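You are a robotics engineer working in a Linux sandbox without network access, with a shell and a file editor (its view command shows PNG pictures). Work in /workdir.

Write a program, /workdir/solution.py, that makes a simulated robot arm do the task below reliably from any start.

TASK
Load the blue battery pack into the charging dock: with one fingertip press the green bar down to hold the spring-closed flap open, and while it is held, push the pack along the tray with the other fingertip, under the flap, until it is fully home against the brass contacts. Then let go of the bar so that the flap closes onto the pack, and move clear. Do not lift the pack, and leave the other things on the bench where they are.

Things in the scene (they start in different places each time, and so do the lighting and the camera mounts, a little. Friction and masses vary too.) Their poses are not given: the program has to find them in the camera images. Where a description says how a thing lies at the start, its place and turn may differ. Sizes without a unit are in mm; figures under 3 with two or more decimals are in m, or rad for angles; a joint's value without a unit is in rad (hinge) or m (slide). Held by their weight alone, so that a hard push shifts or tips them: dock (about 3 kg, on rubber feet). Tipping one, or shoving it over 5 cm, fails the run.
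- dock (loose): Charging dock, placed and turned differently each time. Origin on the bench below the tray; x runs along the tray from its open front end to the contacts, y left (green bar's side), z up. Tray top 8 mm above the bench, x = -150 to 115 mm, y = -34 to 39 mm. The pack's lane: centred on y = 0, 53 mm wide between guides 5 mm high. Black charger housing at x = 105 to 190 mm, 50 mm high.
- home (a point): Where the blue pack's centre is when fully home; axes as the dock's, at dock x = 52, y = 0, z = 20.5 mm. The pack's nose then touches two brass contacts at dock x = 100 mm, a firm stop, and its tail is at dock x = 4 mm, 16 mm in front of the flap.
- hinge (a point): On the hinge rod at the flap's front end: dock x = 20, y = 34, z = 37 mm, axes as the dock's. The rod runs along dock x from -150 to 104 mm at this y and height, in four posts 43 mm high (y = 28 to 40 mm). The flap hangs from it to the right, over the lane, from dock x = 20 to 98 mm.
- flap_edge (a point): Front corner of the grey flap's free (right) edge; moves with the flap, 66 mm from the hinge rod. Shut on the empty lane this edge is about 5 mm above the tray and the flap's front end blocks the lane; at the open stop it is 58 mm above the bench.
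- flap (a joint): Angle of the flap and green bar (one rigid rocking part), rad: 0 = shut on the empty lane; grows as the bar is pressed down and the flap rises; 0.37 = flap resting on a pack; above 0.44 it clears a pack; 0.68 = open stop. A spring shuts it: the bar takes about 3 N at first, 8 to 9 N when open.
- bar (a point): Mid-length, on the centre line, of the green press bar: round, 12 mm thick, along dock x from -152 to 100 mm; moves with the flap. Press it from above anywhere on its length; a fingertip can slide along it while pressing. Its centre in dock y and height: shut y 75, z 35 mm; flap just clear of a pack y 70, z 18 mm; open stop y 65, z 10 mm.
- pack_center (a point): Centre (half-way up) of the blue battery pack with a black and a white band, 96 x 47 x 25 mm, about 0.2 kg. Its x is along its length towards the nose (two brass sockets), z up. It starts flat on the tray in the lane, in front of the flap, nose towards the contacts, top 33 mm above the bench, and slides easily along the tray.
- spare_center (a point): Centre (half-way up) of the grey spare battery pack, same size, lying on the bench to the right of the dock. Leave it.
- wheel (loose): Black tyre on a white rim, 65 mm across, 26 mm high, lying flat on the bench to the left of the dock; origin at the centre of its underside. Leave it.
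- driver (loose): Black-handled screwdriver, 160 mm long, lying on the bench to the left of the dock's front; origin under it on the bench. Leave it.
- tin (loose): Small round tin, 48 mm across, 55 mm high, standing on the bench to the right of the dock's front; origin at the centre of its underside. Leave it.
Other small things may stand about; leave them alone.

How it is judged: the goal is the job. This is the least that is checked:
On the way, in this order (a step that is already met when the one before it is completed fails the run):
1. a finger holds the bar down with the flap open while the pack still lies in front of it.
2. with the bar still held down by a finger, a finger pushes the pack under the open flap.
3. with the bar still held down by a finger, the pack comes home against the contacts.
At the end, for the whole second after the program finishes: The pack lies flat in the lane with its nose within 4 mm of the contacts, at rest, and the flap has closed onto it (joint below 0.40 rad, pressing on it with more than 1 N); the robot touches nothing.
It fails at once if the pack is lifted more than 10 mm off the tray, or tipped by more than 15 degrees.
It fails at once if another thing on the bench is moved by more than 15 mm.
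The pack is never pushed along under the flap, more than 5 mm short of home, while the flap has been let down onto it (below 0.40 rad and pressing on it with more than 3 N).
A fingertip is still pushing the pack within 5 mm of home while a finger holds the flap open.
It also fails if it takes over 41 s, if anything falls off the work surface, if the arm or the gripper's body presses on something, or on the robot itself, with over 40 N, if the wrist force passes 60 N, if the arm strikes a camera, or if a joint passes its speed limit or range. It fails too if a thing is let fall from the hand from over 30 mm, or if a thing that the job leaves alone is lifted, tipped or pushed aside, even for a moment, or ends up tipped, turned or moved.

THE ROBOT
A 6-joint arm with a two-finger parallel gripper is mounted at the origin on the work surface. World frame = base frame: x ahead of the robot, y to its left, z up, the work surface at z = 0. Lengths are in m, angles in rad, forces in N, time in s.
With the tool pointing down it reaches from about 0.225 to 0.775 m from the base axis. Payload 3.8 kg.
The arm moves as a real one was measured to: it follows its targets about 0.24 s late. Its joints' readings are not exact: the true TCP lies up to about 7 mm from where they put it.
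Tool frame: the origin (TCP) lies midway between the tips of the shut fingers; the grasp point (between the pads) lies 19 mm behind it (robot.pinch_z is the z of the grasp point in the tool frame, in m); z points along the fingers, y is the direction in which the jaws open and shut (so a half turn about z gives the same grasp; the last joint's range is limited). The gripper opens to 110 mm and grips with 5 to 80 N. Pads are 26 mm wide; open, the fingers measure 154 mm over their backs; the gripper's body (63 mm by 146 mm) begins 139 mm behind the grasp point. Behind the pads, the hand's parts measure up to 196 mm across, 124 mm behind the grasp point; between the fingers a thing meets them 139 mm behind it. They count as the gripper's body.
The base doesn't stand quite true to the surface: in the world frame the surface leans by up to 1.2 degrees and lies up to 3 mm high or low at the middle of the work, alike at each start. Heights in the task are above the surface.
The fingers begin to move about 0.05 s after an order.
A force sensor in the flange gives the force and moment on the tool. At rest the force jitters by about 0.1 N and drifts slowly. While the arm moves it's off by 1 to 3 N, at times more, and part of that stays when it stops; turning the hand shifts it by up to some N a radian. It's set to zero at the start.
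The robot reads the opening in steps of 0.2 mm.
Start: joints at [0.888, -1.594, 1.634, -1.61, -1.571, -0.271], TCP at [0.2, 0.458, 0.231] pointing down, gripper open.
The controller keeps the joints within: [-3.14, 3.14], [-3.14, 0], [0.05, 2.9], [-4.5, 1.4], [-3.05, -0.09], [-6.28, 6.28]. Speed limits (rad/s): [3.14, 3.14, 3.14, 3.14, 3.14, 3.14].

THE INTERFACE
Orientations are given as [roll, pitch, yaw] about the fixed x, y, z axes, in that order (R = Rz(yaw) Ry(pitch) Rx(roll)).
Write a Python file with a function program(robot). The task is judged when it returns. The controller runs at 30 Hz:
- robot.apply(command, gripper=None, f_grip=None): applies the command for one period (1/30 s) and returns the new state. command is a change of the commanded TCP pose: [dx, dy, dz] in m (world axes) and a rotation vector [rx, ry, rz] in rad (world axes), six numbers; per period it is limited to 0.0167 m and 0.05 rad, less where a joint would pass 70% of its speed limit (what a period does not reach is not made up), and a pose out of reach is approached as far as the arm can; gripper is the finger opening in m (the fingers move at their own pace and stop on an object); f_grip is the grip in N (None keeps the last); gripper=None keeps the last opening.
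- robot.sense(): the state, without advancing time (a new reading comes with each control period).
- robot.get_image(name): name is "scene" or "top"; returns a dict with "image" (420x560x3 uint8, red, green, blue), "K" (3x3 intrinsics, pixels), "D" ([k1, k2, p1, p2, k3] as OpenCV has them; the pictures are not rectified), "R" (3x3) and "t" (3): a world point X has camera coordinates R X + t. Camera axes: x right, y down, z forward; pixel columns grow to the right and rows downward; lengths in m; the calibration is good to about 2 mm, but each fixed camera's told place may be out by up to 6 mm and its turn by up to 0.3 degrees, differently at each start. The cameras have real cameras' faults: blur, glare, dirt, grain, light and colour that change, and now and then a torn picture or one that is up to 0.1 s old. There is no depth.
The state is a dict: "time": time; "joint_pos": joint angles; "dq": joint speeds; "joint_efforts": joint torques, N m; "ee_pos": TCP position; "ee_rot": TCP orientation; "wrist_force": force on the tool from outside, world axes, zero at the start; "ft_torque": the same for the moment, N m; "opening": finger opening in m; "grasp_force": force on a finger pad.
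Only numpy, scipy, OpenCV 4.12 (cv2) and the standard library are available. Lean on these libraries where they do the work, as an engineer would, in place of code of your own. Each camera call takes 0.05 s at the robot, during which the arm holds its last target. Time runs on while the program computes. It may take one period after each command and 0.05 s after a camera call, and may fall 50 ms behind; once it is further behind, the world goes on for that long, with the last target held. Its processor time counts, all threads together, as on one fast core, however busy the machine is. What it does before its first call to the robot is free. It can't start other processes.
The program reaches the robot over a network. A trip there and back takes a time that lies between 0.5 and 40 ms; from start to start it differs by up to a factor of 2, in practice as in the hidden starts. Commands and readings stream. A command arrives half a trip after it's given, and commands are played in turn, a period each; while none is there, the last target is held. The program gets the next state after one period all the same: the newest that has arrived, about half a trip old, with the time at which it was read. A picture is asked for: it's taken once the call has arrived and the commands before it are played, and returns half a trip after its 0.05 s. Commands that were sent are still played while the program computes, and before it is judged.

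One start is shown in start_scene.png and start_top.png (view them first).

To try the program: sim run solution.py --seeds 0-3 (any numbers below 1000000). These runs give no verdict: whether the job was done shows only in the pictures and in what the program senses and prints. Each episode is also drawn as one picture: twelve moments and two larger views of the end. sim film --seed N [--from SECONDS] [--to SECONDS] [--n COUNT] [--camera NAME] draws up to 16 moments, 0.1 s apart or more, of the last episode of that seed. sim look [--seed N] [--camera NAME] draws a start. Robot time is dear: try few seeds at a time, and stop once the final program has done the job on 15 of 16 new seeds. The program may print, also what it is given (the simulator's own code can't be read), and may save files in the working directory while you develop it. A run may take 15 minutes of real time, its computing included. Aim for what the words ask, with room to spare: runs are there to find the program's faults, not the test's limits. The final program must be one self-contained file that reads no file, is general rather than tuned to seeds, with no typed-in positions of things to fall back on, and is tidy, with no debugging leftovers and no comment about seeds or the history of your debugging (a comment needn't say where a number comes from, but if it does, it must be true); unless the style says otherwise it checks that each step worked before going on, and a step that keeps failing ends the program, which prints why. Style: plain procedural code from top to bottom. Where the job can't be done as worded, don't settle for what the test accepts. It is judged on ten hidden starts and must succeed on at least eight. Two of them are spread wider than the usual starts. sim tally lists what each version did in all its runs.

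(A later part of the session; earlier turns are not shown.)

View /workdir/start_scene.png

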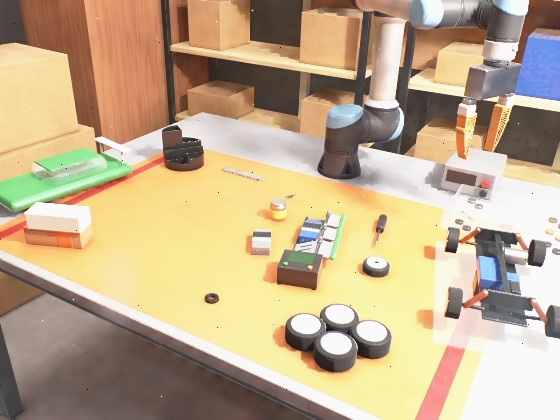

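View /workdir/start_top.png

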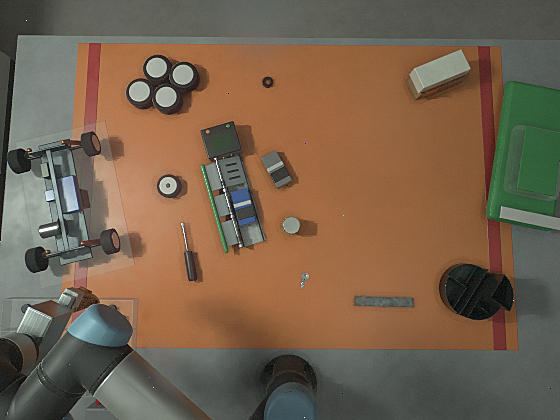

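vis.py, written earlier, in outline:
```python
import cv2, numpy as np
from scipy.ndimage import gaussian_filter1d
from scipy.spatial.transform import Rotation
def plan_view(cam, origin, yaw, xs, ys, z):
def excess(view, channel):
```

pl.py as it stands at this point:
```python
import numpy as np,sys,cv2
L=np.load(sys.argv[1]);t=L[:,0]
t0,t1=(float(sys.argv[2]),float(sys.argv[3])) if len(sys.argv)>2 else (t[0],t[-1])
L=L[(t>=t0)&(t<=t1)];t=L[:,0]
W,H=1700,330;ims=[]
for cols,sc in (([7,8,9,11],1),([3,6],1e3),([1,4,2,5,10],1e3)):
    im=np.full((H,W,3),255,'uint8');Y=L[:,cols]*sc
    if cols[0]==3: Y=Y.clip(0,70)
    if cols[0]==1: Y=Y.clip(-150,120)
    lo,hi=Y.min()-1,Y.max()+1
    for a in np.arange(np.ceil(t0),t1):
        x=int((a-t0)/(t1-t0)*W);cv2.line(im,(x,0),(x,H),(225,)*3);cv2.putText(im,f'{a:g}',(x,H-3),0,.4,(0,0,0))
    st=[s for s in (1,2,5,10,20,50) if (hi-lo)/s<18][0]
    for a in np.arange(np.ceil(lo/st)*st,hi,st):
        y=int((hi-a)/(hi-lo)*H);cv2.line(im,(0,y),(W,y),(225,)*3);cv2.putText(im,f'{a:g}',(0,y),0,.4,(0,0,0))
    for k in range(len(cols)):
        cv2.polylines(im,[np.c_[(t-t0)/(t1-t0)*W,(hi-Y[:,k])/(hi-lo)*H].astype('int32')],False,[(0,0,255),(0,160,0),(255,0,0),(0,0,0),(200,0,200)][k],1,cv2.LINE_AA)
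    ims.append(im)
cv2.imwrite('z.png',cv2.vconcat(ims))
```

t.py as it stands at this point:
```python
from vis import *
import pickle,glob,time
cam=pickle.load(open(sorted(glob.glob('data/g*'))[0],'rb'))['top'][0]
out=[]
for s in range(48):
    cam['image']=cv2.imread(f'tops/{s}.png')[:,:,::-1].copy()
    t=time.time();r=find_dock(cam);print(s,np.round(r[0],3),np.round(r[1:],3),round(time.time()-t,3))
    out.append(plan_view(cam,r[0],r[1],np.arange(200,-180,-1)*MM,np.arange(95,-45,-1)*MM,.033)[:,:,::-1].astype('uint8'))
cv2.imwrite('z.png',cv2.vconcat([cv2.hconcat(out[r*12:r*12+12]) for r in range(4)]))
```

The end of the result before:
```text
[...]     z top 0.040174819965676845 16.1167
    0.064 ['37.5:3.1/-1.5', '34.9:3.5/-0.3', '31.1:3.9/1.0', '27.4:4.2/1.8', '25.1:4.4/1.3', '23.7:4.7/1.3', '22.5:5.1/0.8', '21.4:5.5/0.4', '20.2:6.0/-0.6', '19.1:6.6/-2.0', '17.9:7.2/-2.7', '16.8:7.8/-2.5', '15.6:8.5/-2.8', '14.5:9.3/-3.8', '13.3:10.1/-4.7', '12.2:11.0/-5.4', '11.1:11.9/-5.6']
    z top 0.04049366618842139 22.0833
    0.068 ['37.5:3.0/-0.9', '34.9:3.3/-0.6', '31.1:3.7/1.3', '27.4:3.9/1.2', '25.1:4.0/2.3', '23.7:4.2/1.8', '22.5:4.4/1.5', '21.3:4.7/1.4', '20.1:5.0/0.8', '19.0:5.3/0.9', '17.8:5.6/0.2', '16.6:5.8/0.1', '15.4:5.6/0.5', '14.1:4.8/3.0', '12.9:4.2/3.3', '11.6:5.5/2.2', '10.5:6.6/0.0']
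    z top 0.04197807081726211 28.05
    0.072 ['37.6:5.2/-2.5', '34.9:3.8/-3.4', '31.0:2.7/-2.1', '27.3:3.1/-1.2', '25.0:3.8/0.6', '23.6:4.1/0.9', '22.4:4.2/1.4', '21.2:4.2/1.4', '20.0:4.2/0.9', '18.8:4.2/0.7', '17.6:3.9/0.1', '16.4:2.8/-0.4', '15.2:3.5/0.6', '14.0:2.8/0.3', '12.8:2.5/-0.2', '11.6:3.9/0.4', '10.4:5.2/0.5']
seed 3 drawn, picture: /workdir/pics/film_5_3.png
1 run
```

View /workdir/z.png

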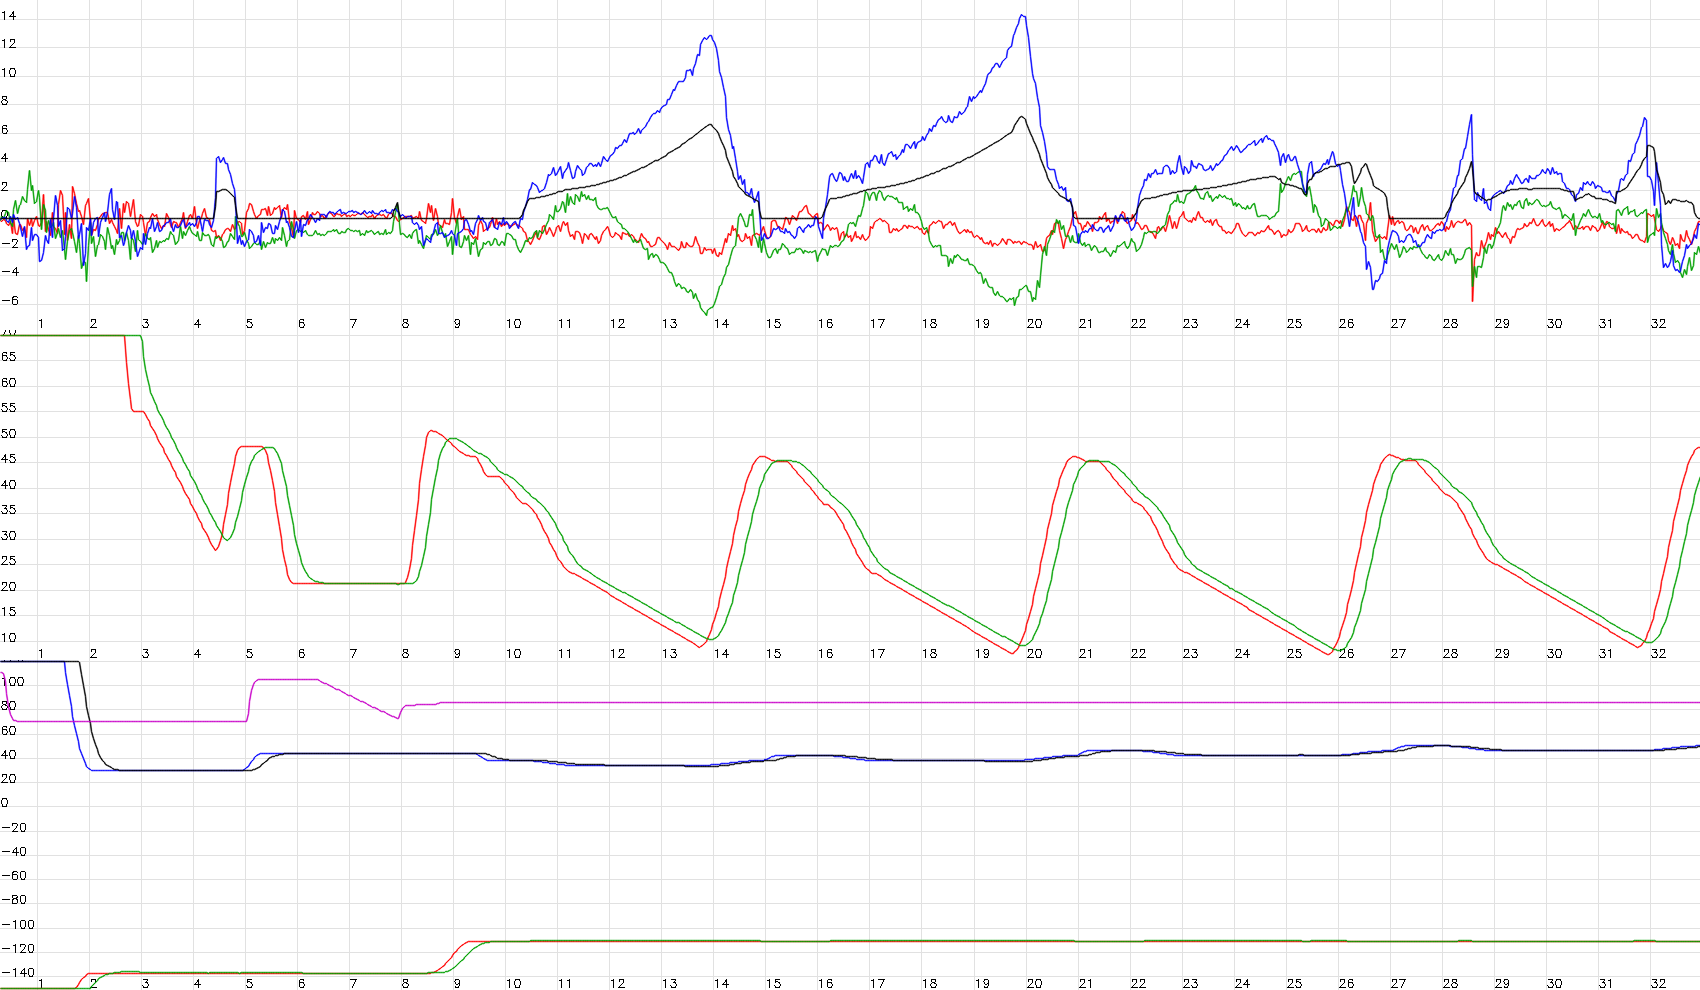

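```bash
cd /workdir; python3 - <<'E'
s=open('ex2.py').read()
i=s.index("    res=[]")
s=s[:i]+'''
    res=[]
    for xx in (.055,xb):
        move(tcp(xx,.067,.052+dz),1.)
        move(tcp(xx,.067,.046+dz),.3)
        wait(.2)
        while P[2]>.02:
            l=step(np.array([0,0,-.008/30]))
            if l[11]>.1: break
        z=l[6]; print('z top',xx,z,l[0]); dz=z-.041
        move(tcp(xx,.067,.050+dz),.4)
    for zz,yy in ((.044,.067),(.032,.067),(.024,.0655),(.021,.0645),(.018,.063),(.015,.0615),(.012,.060),(.009,.059)):
        move(tcp(xb,yy,zz+dz),.5)
        l=wait(.5)[-5:].mean(0)
        res.append((zz,l,[robot.get_image('scene') for _ in range(3)],robot.get_image('top')))
        print(zz,np.round(l[7:],2))
    move(tcp(xb,.067,.05+dz),1.5)
    pickle.dump((O,yaw,res),open(f'/workdir/logs/a{O[0]:.3f}.pkl','wb'))
'''
open('ex3.py','w').write(s)
E
sim run ex3.py --seeds 3-4
cat > ang.py <<'E'
from vis import *
import pickle,glob
rows=[]
for f in glob.glob('logs/a*.pkl'):
    O,yaw,res=pickle.load(open(f,'rb'));print(f);ims=[]
    D=Rotation.from_euler('z',yaw)
    for zz,l,cs,top in res:
        cam=dict(cs[0],image=np.median([c['image'] for c in cs],0).astype('uint8'))
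        C=D.inv().apply(-cam['R'].T@cam['t']-O)
        xs=np.arange(10,85)*MM;ys=np.arange(20,110,.5)*MM
        g=excess(plan_view(cam,O,yaw,xs,ys,.035),1).clip(0).mean(0)**2
        g=(g-.2*g.max()).clip(0);y=g@ys/g.sum()
        if zz>.043: y0=y
        th=np.linspace(0,1,1000)+.049;Y=.034+.041*np.cos(th);Z=.037-.041*np.sin(th)
        yp=Y+(C[1]-Y)*(.035-Z)/(C[2]-Z)
        print(zz,round((y-y0)*1e3,1),'angle',round(th[np.argmin(abs(yp-yp[0]-(y-y0)))]-.049,3),'rigid',round(np.arcsin((.043-zz)/.041)-.049,3))
        p=cv2.projectPoints(O[None]+[0,0,.03],cv2.Rodrigues(cam['R'])[0],cam['t'],cam['K'],np.array(cam['D']))[0].ravel().astype(int)
        ims.append(cv2.resize(cam['image'][p[1]-40:p[1]+30,p[0]-30:p[0]+50,::-1],None,fx=5,fy=5,interpolation=cv2.INTER_CUBIC))
    rows+=[cv2.hconcat(ims[:4]),cv2.hconcat(ims[4:])]
cv2.imwrite('z.png',cv2.vconcat(rows))
E
python3 ang.py
```

View /workdir/z.png

```text
seed 3: ran (28.35 s)
  peaks (forces smoothed over 0.04 s; joint_speed as a share of its limit): {'wrist_N': 13.86, 'joint_speed': 0.37}
  printed:
    [ 5.50698644e-01 -4.19101511e-04  0.00000000e+00] 0.06362181899893171 -0.109
    z touch 0.0332401625059762 4.4167
    dy 6.184911206154331e-05
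    z top 0.055 0.04093475205247106 11.3167
    z top -0.07405311312199339 0.04043676952503096 14.1833
    0.044 [-0.15 -2.04 -0.58  0.09  0.   -0.05 -0.01  0.01]
    0.032 [-1.6  -1.72  2.87  0.09  1.87  0.09  0.03  0.03]
    0.024 [-0.36 -2.25  5.15  0.09  2.6   0.18  0.06  0.04]
    0.021 [-0.99 -1.97  5.91  0.09  2.93  0.23  0.09  0.05]
    0.018 [-1.05 -0.82  5.9   0.09  3.18  0.45  0.09  0.06]
    0.015 [-1.03 -0.3   6.86  0.09  3.54  0.56  0.09  0.07]
    0.012 [-0.96 -0.32  7.34  0.09  4.03  0.56  0.1   0.07]
    0.009 [-2.21  1.19 12.7   0.09  6.6   1.2   0.23  0.14]
seed 4: ran (27.72 s)
  peaks (forces smoothed over 0.04 s; joint_speed as a share of its limit): {'wrist_N': 12.65, 'joint_speed': 0.35}
  printed:
    [0.54459821 0.00738571 0.        ] -0.3410526698948573 -0.095
    z touch 0.03290779523181528 4.3833
    dy 0.0005039862713086679
    z top 0.055 0.040723652624582475 11.1833
    z top -0.06005311312199339 0.04008988235862818 14.05
    0.044 [ 1.62  4.2   0.18  0.09  0.    0.11 -0.07  0.05]
    0.032 [ 0.9   4.83  4.28  0.09  1.87  0.2  -0.03  0.07]
    0.024 [ 0.73  4.81  5.84  0.09  2.65  0.21 -0.01  0.07]
    0.021 [0.52 4.34 6.38 0.09 3.   0.24 0.01 0.07]
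    0.018 [0.56 5.47 7.1  0.09 3.28 0.47 0.   0.09]
    0.015 [-0.09  5.86  8.56  0.09  3.66  0.57  0.02  0.1 ]
    0.012 [0.31 5.4  9.29 0.09 4.19 0.57 0.02 0.1 ]
    0.009 [-0.86  5.81 12.99  0.09  6.2   0.86  0.12  0.13]
seed 3 drawn, picture: /workdir/pics/film_7_3.png
seed 4 drawn, picture: /workdir/pics/film_7_4.png
2 run
logs/a0.545.pkl
0.044 0.0 angle 0.0 rigid -0.073
0.032 8.4 angle 0.172 rigid 0.223
0.024 15.6 angle 0.359 rigid 0.433
0.021 17.9 angle 0.436 rigid 0.517
0.018 19.7 angle 0.508 rigid 0.607
0.015 21.2 angle 0.578 rigid 0.703
0.012 22.3 angle 0.642 rigid 0.808
0.009 22.5 angle 0.658 rigid 0.929
logs/a0.551.pkl
0.044 0.0 angle 0.0 rigid -0.073
0.032 3.9 angle 0.163 rigid 0.223
0.024 6.6 angle 0.333 rigid 0.433
0.021 7.2 angle 0.737 rigid 0.517
0.018 7.6 angle 0.677 rigid 0.607
0.015 7.7 angle 0.672 rigid 0.703
0.012 7.5 angle 0.437 rigid 0.808
0.009 7.4 angle 0.425 rigid 0.929
```

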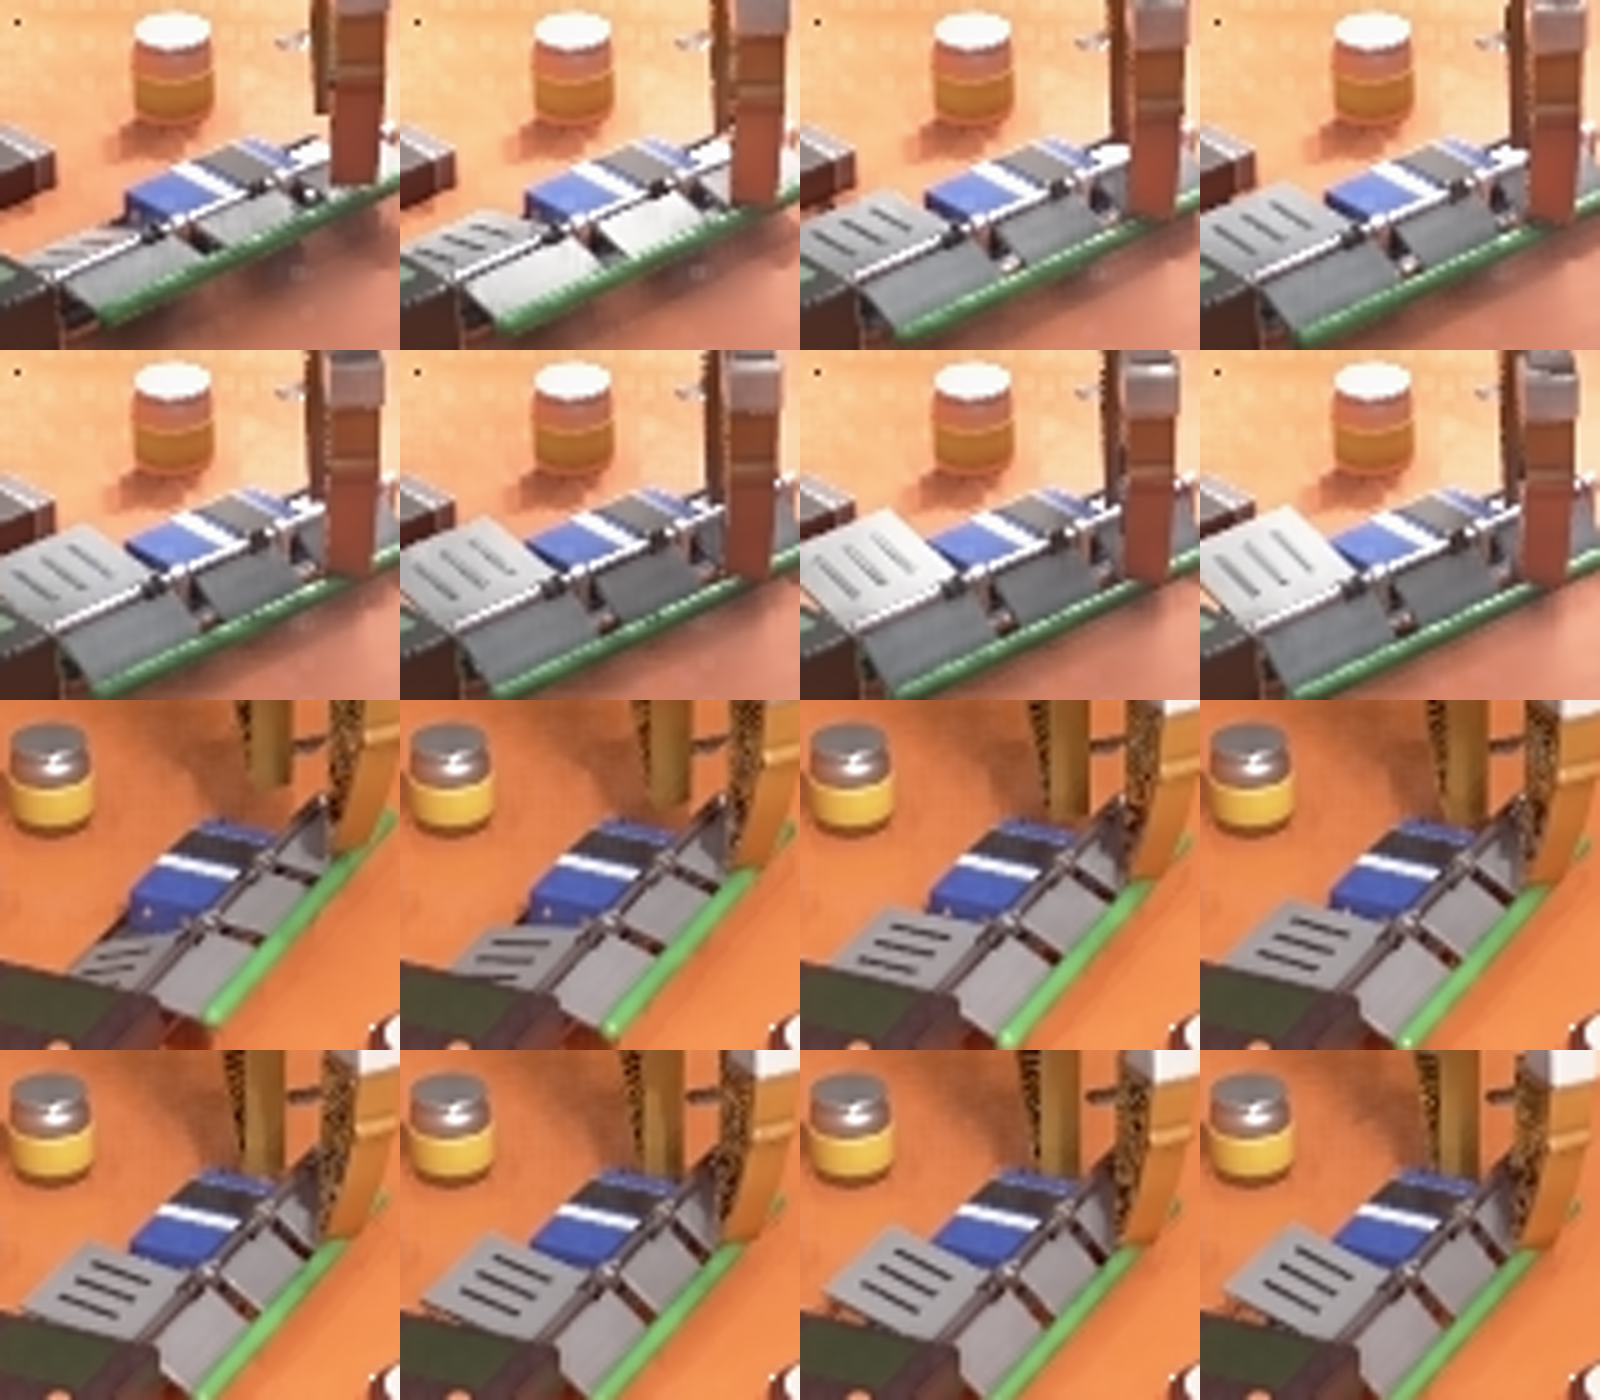

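```bash
cd /workdir; python3 - <<'E'
s=open('ex2.py').read()
i=s.index("    res=[]")
s=s[:i]+'''
    move(tcp(xb,.067,.046+dz),.3)
    wait(.2)
    while P[2]>.02:
        l=step(np.array([0,0,-.008/30]))
        if l[11]>.1: break
    z=l[6]; dz=z-.041
    move(tcp(xb,.0655,.024+dz),.8)
    move(tcp(xb,.063,.0155+dz),.8)
    for yy in (.063,.060,.0655,.057,.068):
        move(tcp(xb,yy,.0155+dz),.2)
        move(tcp(.040,yy,.0155+dz),2.6)
        move(tcp(xb,yy,.0155+dz),1.8)
    move(tcp(xb,.067,.05+dz),1.5)
    np.save(f'/workdir/logs/{O[0]:.3f}_{O[1]:.3f}.npy',log)
'''
open('ex4.py','w').write(s)
E
sim run ex4.py --seeds 5;  python3 pl.py $(ls -t logs/*|head -1) 10 38
```

View /workdir/z.png

```text
seed 5: ran (37.99 s)
  peaks (forces smoothed over 0.04 s; joint_speed as a share of its limit): {'wrist_N': 13.42, 'joint_speed': 0.35}
  printed:
    [0.53974178 0.16892261 0.        ] -0.1777045404917672 -0.109
    z touch 0.03323403407267163 4.4167
    dy -0.0013833447066251697
seed 5 drawn, picture: /workdir/pics/film_8_5.png
1 run
```

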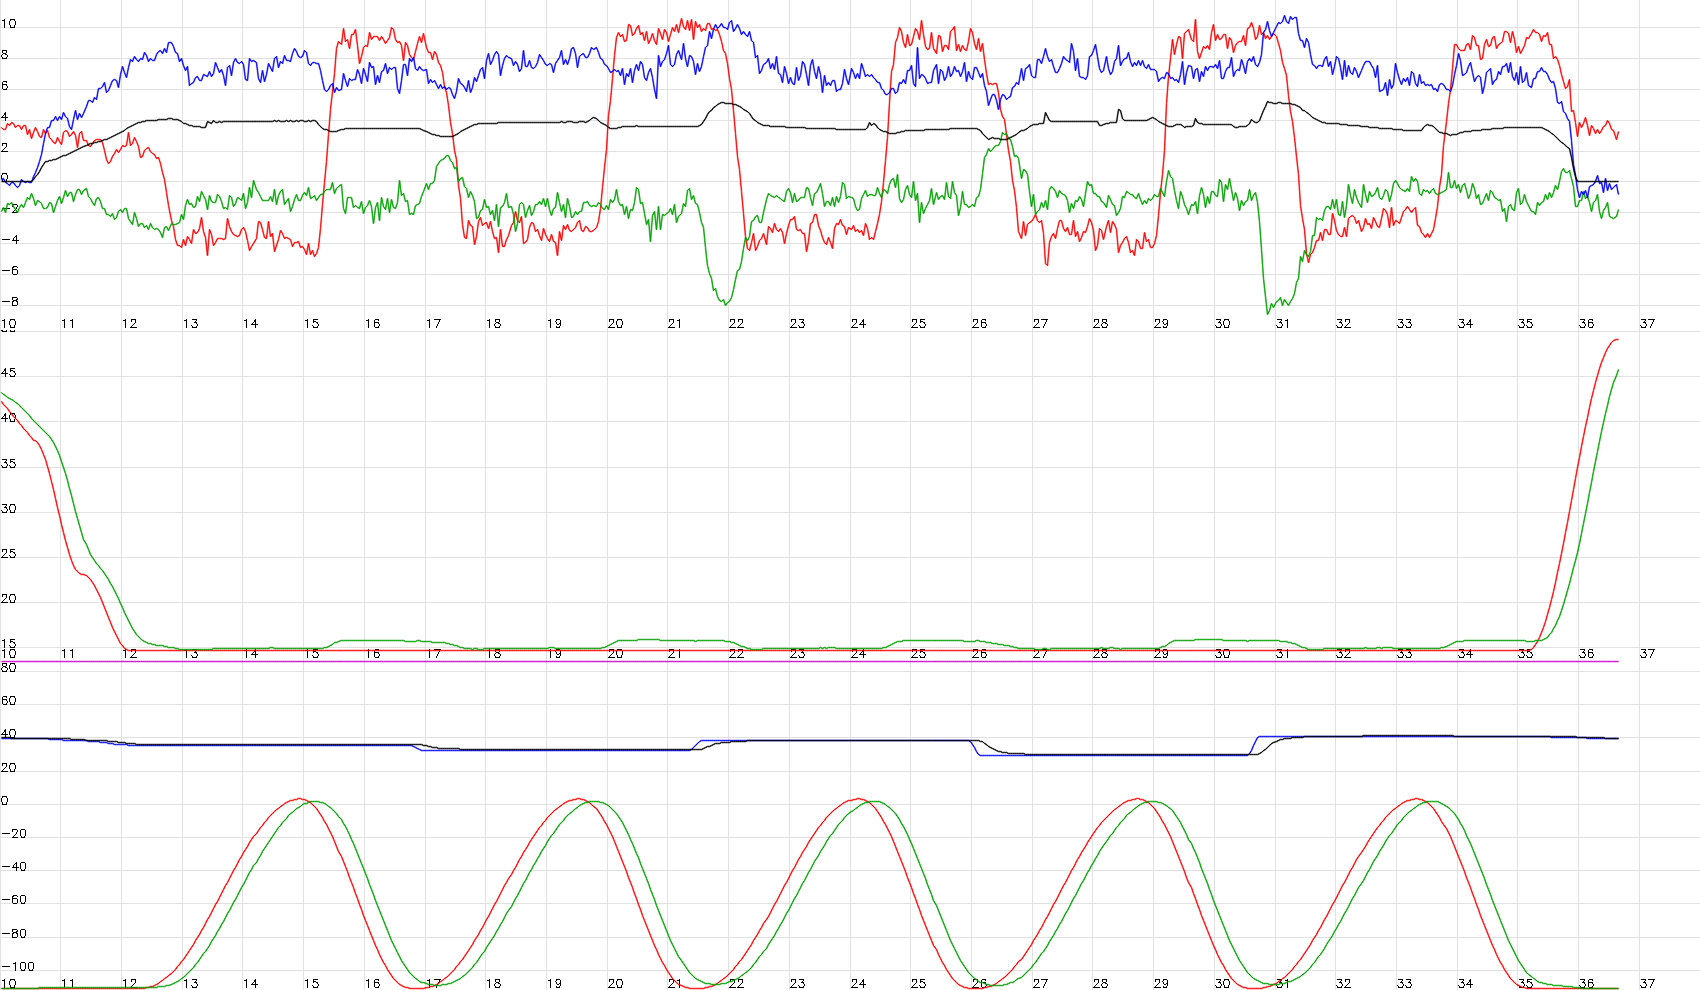

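```bash
cd /workdir; cat > solution.py <<'E'
"""Load the blue battery pack into the charging dock.

The top camera finds the dock and the pack, and light touches on the rocker then
correct the dock's height and side position. The hand is turned askew to the tray,
so that the edge of the left fingertip lies across the green bar while the right
fingertip stands in the lane behind the pack. One slide along the tray then keeps
the bar down and pushes the pack home.

Positions are in the dock's frame (x along the tray, y to the bar, z up) unless noted.
"""
import cv2
import numpy as np
from scipy.ndimage import gaussian_filter1d
from scipy.spatial.transform import Rotation

MM = 1e-3
PERIOD = 1 / 30
X, Y, Z = np.eye(3)

# The dock and the pack.
BAR_FRONT, BAR_LENGTH, BAR_RADIUS = -152 * MM, 252 * MM, 6 * MM
BAR_SHUT = (75 * MM, 35 * MM)       # y and z of the bar's centre with the lane empty
BAR_ON_PACK = (71.5 * MM, 20.3 * MM)  # the same with the flap resting on the pack
BAR_TOP = BAR_SHUT[1] + BAR_RADIUS
ROCKER_TOP = 37 * MM                # between the tops of the bar and of the plates that carry it
PACK_LENGTH, PACK_TOP = 96 * MM, 33 * MM
TAIL_HOME = 4 * MM

# The hand. A slant is the angle from the tray's direction to the jaws' direction.
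PAD_HALF_WIDTH = 13 * MM
FULL_OPENING = 110 * MM
FEEL_SLANT = np.radians(80)
WORK_SLANT, WORK_OPENING = np.radians(52), 82 * MM
TAIL_GAP = 18 * MM                  # left behind the pack when the right finger comes down
TRAVEL_HEIGHT = 0.22

# Places of the left fingertip's inner corner while it presses the bar.
PRESS_START_Y, PRESS_END_Y = 66.5 * MM, 62 * MM
PRESS_END_Z = 15.5 * MM             # opens the flap to about 0.57 rad, as the contact gives a little

# Forces, N.
PAD_TOUCH = 0.12                    # pad reading at first contact
PAD_HOLDING, PAD_LOST = 2.6, 1.8    # pad readings with the bar held open, and with it slipping away
WRIST_TOUCH = 7.0
SEAT_FORCE, JAM_FORCE = 4.0, 9.0    # over and above the drag of the fingertip on the bar
TRIES = 3


class StepFailed(Exception):
    """A step did not work; the message says why."""


# ---------------------------------------------------------------- seeing

def take_picture(robot):
    """The median of several top pictures, which removes grain and torn frames."""
    shots = [robot.get_image("top") for _ in range(5)]
    return dict(shots[0], image=np.median([s["image"] for s in shots], axis=0).astype(np.float32))


def turn(yaw):
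    return Rotation.from_euler("z", yaw)


def colour_map(cam, colour, origin, yaw, xs, ys, z):
    """How far one colour tops the other two on a level grid (rows xs, columns ys) of a frame."""
    grid = np.stack(np.meshgrid(xs, ys, [z], indexing="ij"), axis=-1).reshape(-1, 3)
    pixels, _ = cv2.projectPoints(origin + turn(yaw).apply(grid), cv2.Rodrigues(cam["R"])[0],
                                  cam["t"], cam["K"], np.asarray(cam["D"], float))
    pixels = pixels.reshape(len(xs), len(ys), 2).astype(np.float32)
    view = cv2.remap(cam["image"], pixels, None, cv2.INTER_LINEAR)
    channel = ("red", "green", "blue").index(colour)
    others = np.delete(view, channel, axis=2).max(axis=2)
    return (view[..., channel] - others) / (view.max(axis=2) + 30)


def find_span(profile, length):
    """The slice of a 1 mm profile, of the given length, that starts and ends most sharply."""
    count = round(length / MM)
    slope = gaussian_filter1d(profile, 3, order=1)
    start = np.argmax(slope[:-count] - slope[count:])
    return slice(start, start + count)


def green_lines(cam, height):
    """World end points of the long thin green things on the bench, longest first."""
    cell = 3 * MM
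    xs, ys = np.arange(0.18, 0.86, cell), np.arange(-0.45, 0.45, cell)
    green = colour_map(cam, "green", np.zeros(3), 0.0, xs, ys, height)
    green = cv2.GaussianBlur(green, (0, 0), 0.7).clip(0)
    thin = cv2.morphologyEx(green, cv2.MORPH_TOPHAT, np.ones((7, 7), np.uint8)) > 0.04
    lines = cv2.HoughLinesP(thin.astype(np.uint8), 1, np.pi / 360, 25, minLineLength=30, maxLineGap=10)
    if lines is None:
        return []
    ends = lines.reshape(-1, 2, 2)[..., ::-1] * cell + [xs[0], ys[0]]
    return sorted(ends, key=lambda e: -np.linalg.norm(e[1] - e[0]))


def find_dock(cam, bar):
    """The dock's world origin and yaw, from the green bar at the given (y, z); None if unseen."""
    bar_y, bar_z = bar
    along, across = np.arange(-260, 260) * MM, np.arange(-14, 15) * MM
    for a, b in green_lines(cam, bar_z)[:8]:
        point, yaw = np.append((a + b) / 2, 0), np.arctan2(b[1] - a[1], b[0] - a[0])

        # Settle on the bar's centre line.
        for _ in range(3):
            green = colour_map(cam, "green", point, yaw, along, across, bar_z)
            span = find_span(green[:, 11:18].mean(axis=1), BAR_LENGTH)
            weight = green[span].clip(0) ** 2 + 1e-9
            total = weight.sum(axis=1)
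            slope, offset = np.polyfit(along[span], weight @ across / total, 1, w=np.sqrt(total))
            middle = along[span.start] + BAR_LENGTH / 2
            point = point + turn(yaw).apply([middle, offset + slope * middle, 0])
            yaw += np.arctan(slope)
        if np.mean(green[span, 14] > 0.02) < 0.65:
            continue

        # The blue pack lies to the right of the bar.
        lane = bar_y + across
        left, right = (np.sum(colour_map(cam, "blue", point, yaw, along[span], ys, PACK_TOP).clip(0) ** 2)
                       for ys in (lane, -lane))
        if left > right:
            yaw += np.pi
        return point - turn(yaw).apply([BAR_FRONT + BAR_LENGTH / 2, bar_y, 0]), yaw
    return None


def lane_blueness(cam, origin, yaw):
    """Places along the open part of the lane, and how blue it is there at the pack's height."""
    xs = np.arange(-165, 30) * MM
    return xs, colour_map(cam, "blue", origin, yaw, xs, np.arange(-16, 17) * MM, PACK_TOP).mean(axis=1)


def locate(robot):
    """The dock's world origin and yaw, and the x of the pack's tail."""
    for _ in range(2 * TRIES):
        cam = take_picture(robot)
        dock = find_dock(cam, BAR_SHUT)
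        if dock is None:
            why = "the green bar is not to be seen"
            continue
        xs, blue = lane_blueness(cam, *dock)
        pack = find_span(blue, PACK_LENGTH)
        if np.percentile(blue[pack], 75) > np.median(np.delete(blue, pack)) + 0.05:
            return *dock, xs[pack.start]
        why = "the blue pack is not to be seen in the lane"
    raise StepFailed(why)


def check_loaded(robot):
    """See that the pack's tail is where it lies when home."""
    for _ in range(TRIES):
        cam = take_picture(robot)
        dock = find_dock(cam, BAR_ON_PACK)
        if dock is None:
            why = "the dock is not to be seen for the last check"
            continue
        xs, blue = lane_blueness(cam, *dock)
        rise = gaussian_filter1d(blue, 3, order=1) * (gaussian_filter1d(blue, 3) > 0)
        short = TAIL_HOME - xs[np.argmax(rise)]
        if abs(short) <= 4 * MM:
            return short
        why = f"the pack seems to lie {short / MM:.0f} mm short of home"
    raise StepFailed(why)


# ---------------------------------------------------------------- moving
# `arm` holds the robot, its commanded world pose ("pos", "rot") and the dock's frame ("origin", "yaw").

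def to_world(arm, place):
    return arm["origin"] + turn(arm["yaw"]).apply(place)


def to_dock(arm, position):
    return turn(-arm["yaw"]).apply(position - arm["origin"])


def sensed_place(arm):
    return to_dock(arm, arm["robot"].sense()["ee_pos"])


def wrist_force(arm):
    return turn(-arm["yaw"]).apply(arm["robot"].sense()["wrist_force"])


def pad_force(arm):
    return arm["robot"].sense()["grasp_force"]


def hand_rotation(arm, slant):
    """Fingers down, with the jaws at the given slant to the tray."""
    return Rotation.from_euler("xyz", [np.pi, 0, arm["yaw"] + slant + np.pi / 2])


def tip_corners(slant, opening):
    """Offsets from the TCP to the leading corners of the left and the right fingertip."""
    return turn(slant).apply([[opening / 2, -PAD_HALF_WIDTH, 0], [-opening / 2, -PAD_HALF_WIDTH, 0]])


def command(arm, place, spin=(0, 0, 0), opening=None):
    """Send the TCP's target to a nearby place, for one period."""
    target = to_world(arm, place)
    arm["robot"].apply(np.r_[target - arm["pos"], spin], opening)
    arm["pos"], arm["rot"] = target, Rotation.from_rotvec(spin) * arm["rot"]


def wait(arm, seconds, opening=None):
    """Hold the target; returns the wrist force towards the end."""
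    forces = []
    for _ in range(round(seconds / PERIOD)):
        command(arm, to_dock(arm, arm["pos"]), opening=opening)
        forces.append(wrist_force(arm))
    return np.mean(forces[-4:], axis=0)


def ease(seconds):
    """Shares of a smooth move, one for each period."""
    return (1 - np.cos(np.linspace(0, np.pi, round(seconds / PERIOD) + 1)[1:])) / 2


def move(arm, place, rotation=None, opening=None):
    """Move smoothly in a straight line."""
    start = to_dock(arm, arm["pos"])
    shift = place - start
    spin = np.zeros(3) if rotation is None else (rotation * arm["rot"].inv()).as_rotvec()
    shares = ease(0.4 + max(np.linalg.norm(shift) / 0.28, np.linalg.norm(spin) / 0.9))
    for share, part in zip(shares, np.diff(shares, prepend=0)):
        command(arm, start + share * shift, part * spin, opening)


def rise_to(arm, height):
    move(arm, np.append(to_dock(arm, arm["pos"])[:2], height))


def lower_until_touch(arm, floor, speed):
    """Lower the hand as far as `floor`; returns the TCP's height at first touch, or None."""
    rest = wait(arm, 0.3)
    place = to_dock(arm, arm["pos"])
    for _ in range(round(((place[2] - floor) / speed + 0.4) / PERIOD)):
        place[2] = max(floor, place[2] - speed * PERIOD)
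        command(arm, place)
        if pad_force(arm) > PAD_TOUCH or wrist_force(arm)[2] - rest[2] > WRIST_TOUCH:
            height = sensed_place(arm)[2]
            command(arm, np.append(place[:2], height))  # drop the target's lead over the arm
            return height
    return None


# ---------------------------------------------------------------- the steps

def feel_height(arm):
    """Touch the rocker from above with the fingers nearly shut, to correct the dock's height."""
    for y in (64 * MM, 54 * MM, 74 * MM):
        move(arm, np.array([-105 * MM, y, 56 * MM]))
        height = lower_until_touch(arm, 20 * MM, 0.02)
        if height is not None:
            arm["origin"] = to_world(arm, (height - ROCKER_TOP) * Z)
        rise_to(arm, 54 * MM)
        if height is not None:
            return
    raise StepFailed("the fingers do not meet the rocker where it was seen")


def feel_side(arm, tail):
    """Close the left finger on the bar's outer side, to correct the dock's side position.

    A few newtons sideways turn the dock, so the jaws open again at the first touch.
    """
    bar_side = BAR_SHUT[0] + BAR_RADIUS
    left, right = tip_corners(FEEL_SLANT, FULL_OPENING)
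    for _ in range(TRIES):
        place = np.array([tail - TAIL_GAP - right[0], bar_side + 13 * MM - left[1], 54 * MM])
        move(arm, place, hand_rotation(arm, FEEL_SLANT), FULL_OPENING)
        if lower_until_touch(arm, 25 * MM, 0.04) is not None:
            why = "the fingers cannot get down beside the bar"
            rise_to(arm, 54 * MM)
            arm["origin"] = to_world(arm, 10 * MM * Y)
            continue
        place = to_dock(arm, arm["pos"])
        for opening in np.arange(FULL_OPENING, 62 * MM, -0.7 * MM):
            command(arm, place, opening=opening)
            if pad_force(arm) > PAD_TOUCH:
                corner = sensed_place(arm) + tip_corners(FEEL_SLANT, arm["robot"].sense()["opening"])[0]
                arm["origin"] = to_world(arm, (corner[1] - bar_side) * Y)
                wait(arm, 0.15, min(opening + 12 * MM, FULL_OPENING))
                rise_to(arm, 54 * MM)
                return
        why = "the left finger does not meet the bar's side"
        rise_to(arm, 54 * MM)
        arm["origin"] = to_world(arm, -18 * MM * Y)
    raise StepFailed(why)


def press_path(x, depth):
    """The TCP's place with the bar pressed by a share of the stroke; it rolls with the bar's arc."""
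    y = PRESS_START_Y + (PRESS_END_Y - PRESS_START_Y) * depth ** 2
    z = BAR_TOP + (PRESS_END_Z - BAR_TOP) * depth
    return np.array([x, y - tip_corners(WORK_SLANT, WORK_OPENING)[0, 1], z])


def press_bar(arm, tail):
    """Press the bar down, with the right finger coming down behind the pack. True if it is held."""
    x = tail - TAIL_GAP - tip_corners(WORK_SLANT, WORK_OPENING)[1, 0]
    move(arm, press_path(x, 0) + 11 * MM * Z, hand_rotation(arm, WORK_SLANT), WORK_OPENING)
    height = lower_until_touch(arm, BAR_TOP - 9 * MM, 0.012)
    if height is None:
        return False
    arm["origin"] = to_world(arm, (height - BAR_TOP) * Z)
    rest = wrist_force(arm)
    for depth in ease(1.4):
        command(arm, press_path(x, depth))
        if wrist_force(arm)[2] - rest[2] > 15:
            return False
    wait(arm, 0.5)
    return pad_force(arm) > PAD_HOLDING


def push_home(arm):
    """Slide along the tray until the pack is felt to stand against the contacts."""
    home = TAIL_HOME - tip_corners(WORK_SLANT, WORK_OPENING)[1, 0]
    near = home - 14 * MM
    for _ in range(TRIES):
        place = to_dock(arm, arm["pos"])
        start, speed, loads, drag = place[0], 0.0, [], None
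        while True:
            # Brisk at first and slow over the last stretch, where the stop may come.
            speed = min(speed + 0.06 * PERIOD, np.interp(place[0], [near - 10 * MM, near], [0.03, 0.007]))
            place = place + speed * PERIOD * X
            command(arm, place)
            reached = sensed_place(arm)[0]
            if pad_force(arm) < PAD_LOST:
                command(arm, place + (reached - place[0]) * X)
                raise StepFailed("the fingertip slipped off the bar")
            if reached > home + 18 * MM:
                raise StepFailed("the pack meets no stop where the contacts should be")
            if reached > start + 6 * MM:
                loads.append(-wrist_force(arm)[0])
            if len(loads) > 10:
                drag = np.median(loads[-45:-3])
                if np.mean(loads[-3:]) - drag > (SEAT_FORCE if reached > near else JAM_FORCE):
                    break

        # A true stop still bears on the finger once the arm is at rest.
        place[0] = reached + 1 * MM
        command(arm, place)
        firm = -wait(arm, 0.4)[0] - drag > SEAT_FORCE / 2
        if firm and reached > near and pad_force(arm) > PAD_HOLDING:
            return
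        move(arm, place - 14 * MM * X)
    raise StepFailed(f"the pack sticks about {(home - reached) / MM:.0f} mm short of home")


def release_bar(arm):
    """Back off the pack and let the bar up. True if it stops where the flap rests on a pack."""
    move(arm, to_dock(arm, arm["pos"]) - 7 * MM * X)
    x = to_dock(arm, arm["pos"])[0]
    last_touch = PRESS_END_Z
    for share in ease(1.6):
        command(arm, press_path(x, 1 - share))
        if pad_force(arm) > PAD_TOUCH:
            last_touch = sensed_place(arm)[2]
    return abs(last_touch - BAR_ON_PACK[1] - BAR_RADIUS) < 5 * MM


def program(robot):
    state = robot.sense()
    start_pos, start_rot = np.array(state["ee_pos"]), Rotation.from_euler("xyz", state["ee_rot"])
    arm = {"robot": robot, "pos": start_pos, "rot": start_rot, "origin": np.zeros(3), "yaw": 0.0}
    try:
        arm["origin"], arm["yaw"], tail = locate(robot)

        move(arm, np.array([-105 * MM, 64 * MM, TRAVEL_HEIGHT]), hand_rotation(arm, FEEL_SLANT), 12 * MM)
        feel_height(arm)

        for _ in range(TRIES):
            feel_side(arm, tail)
            if press_bar(arm, tail):
                break
            rise_to(arm, 54 * MM)
        else:
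            raise StepFailed("the fingertip does not hold the bar down")

        push_home(arm)
        if not release_bar(arm):
            raise StepFailed("the flap was not felt to close onto the pack")

        rise_to(arm, TRAVEL_HEIGHT)
        move(arm, to_dock(arm, start_pos), start_rot)
        wait(arm, 0.3)
        short = check_loaded(robot)
        print(f"Done: the pack is home (seen within {abs(short) / MM:.0f} mm) and the flap rests on it.")
    except StepFailed as failure:
        print(f"Stopped: {failure}.")
        rise_to(arm, 54 * MM)if False else None
        rise_to(arm, TRAVEL_HEIGHT)
        wait(arm, 0.4)
E
sed -i '/if False else None/d' solution.py
n0=$(ls pics/look_* | sed 's/.*_//;s/.png//' | sort -n | tail -1)
for s in $(seq 48 167); do f=$(sim look --seed $s --camera top | sed 's/picture: //'); mv $f tops/$s.png; done
cat > t.py <<'E'
from solution import *
import pickle,glob,time
cam=pickle.load(open(sorted(glob.glob('data/g*'))[0],'rb'))['top'][0]
out=[];st=[]
for s in range(168):
    cam['image']=cv2.imread(f'tops/{s}.png')[:,:,::-1].astype('float32')
    t=time.time();r=find_dock(cam,BAR_SHUT)
    if r is None: print('fail',s);out.append(np.zeros((190,70,3),'uint8'));continue
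    xs,blue=lane_blueness(cam,*r);p=find_span(blue,PACK_LENGTH)
    st.append([*r[0][:2],(r[1]+np.pi)%(2*np.pi)-np.pi,xs[p.start],np.percentile(blue[p], 75)-np.median(np.delete(blue, p)),time.time()-t])
    X_,Y_=np.arange(200,-180,-2)*MM,np.arange(95,-45,-2)*MM
    grid=np.stack(np.meshgrid(X_,Y_,[.033],indexing='ij'),-1).reshape(-1,3)
    px=cv2.projectPoints(r[0]+turn(r[1]).apply(grid),cv2.Rodrigues(cam['R'])[0],cam['t'],cam['K'],np.zeros(5))[0].reshape(190,70,2).astype('float32')
    v=cv2.remap(cam['image'],px,None,1)[:,:,::-1].astype('uint8').copy()
    k=int((.2-xs[p.start])/.002);v[k,25:70:2]=(0,0,255);out.append(v)
st=np.array(st);print(st.min(0).round(3),st.max(0).round(3))
cv2.imwrite('z.png',cv2.vconcat([cv2.hconcat(out[r*24:r*24+24]) for r in range(7)]))
E
python3 t.py
```

View /workdir/z.png

```text
[ 0.458 -0.213 -0.42  -0.155  0.002  0.04 ] [ 0.682  0.207  0.383 -0.084  0.435  0.05 ]
```

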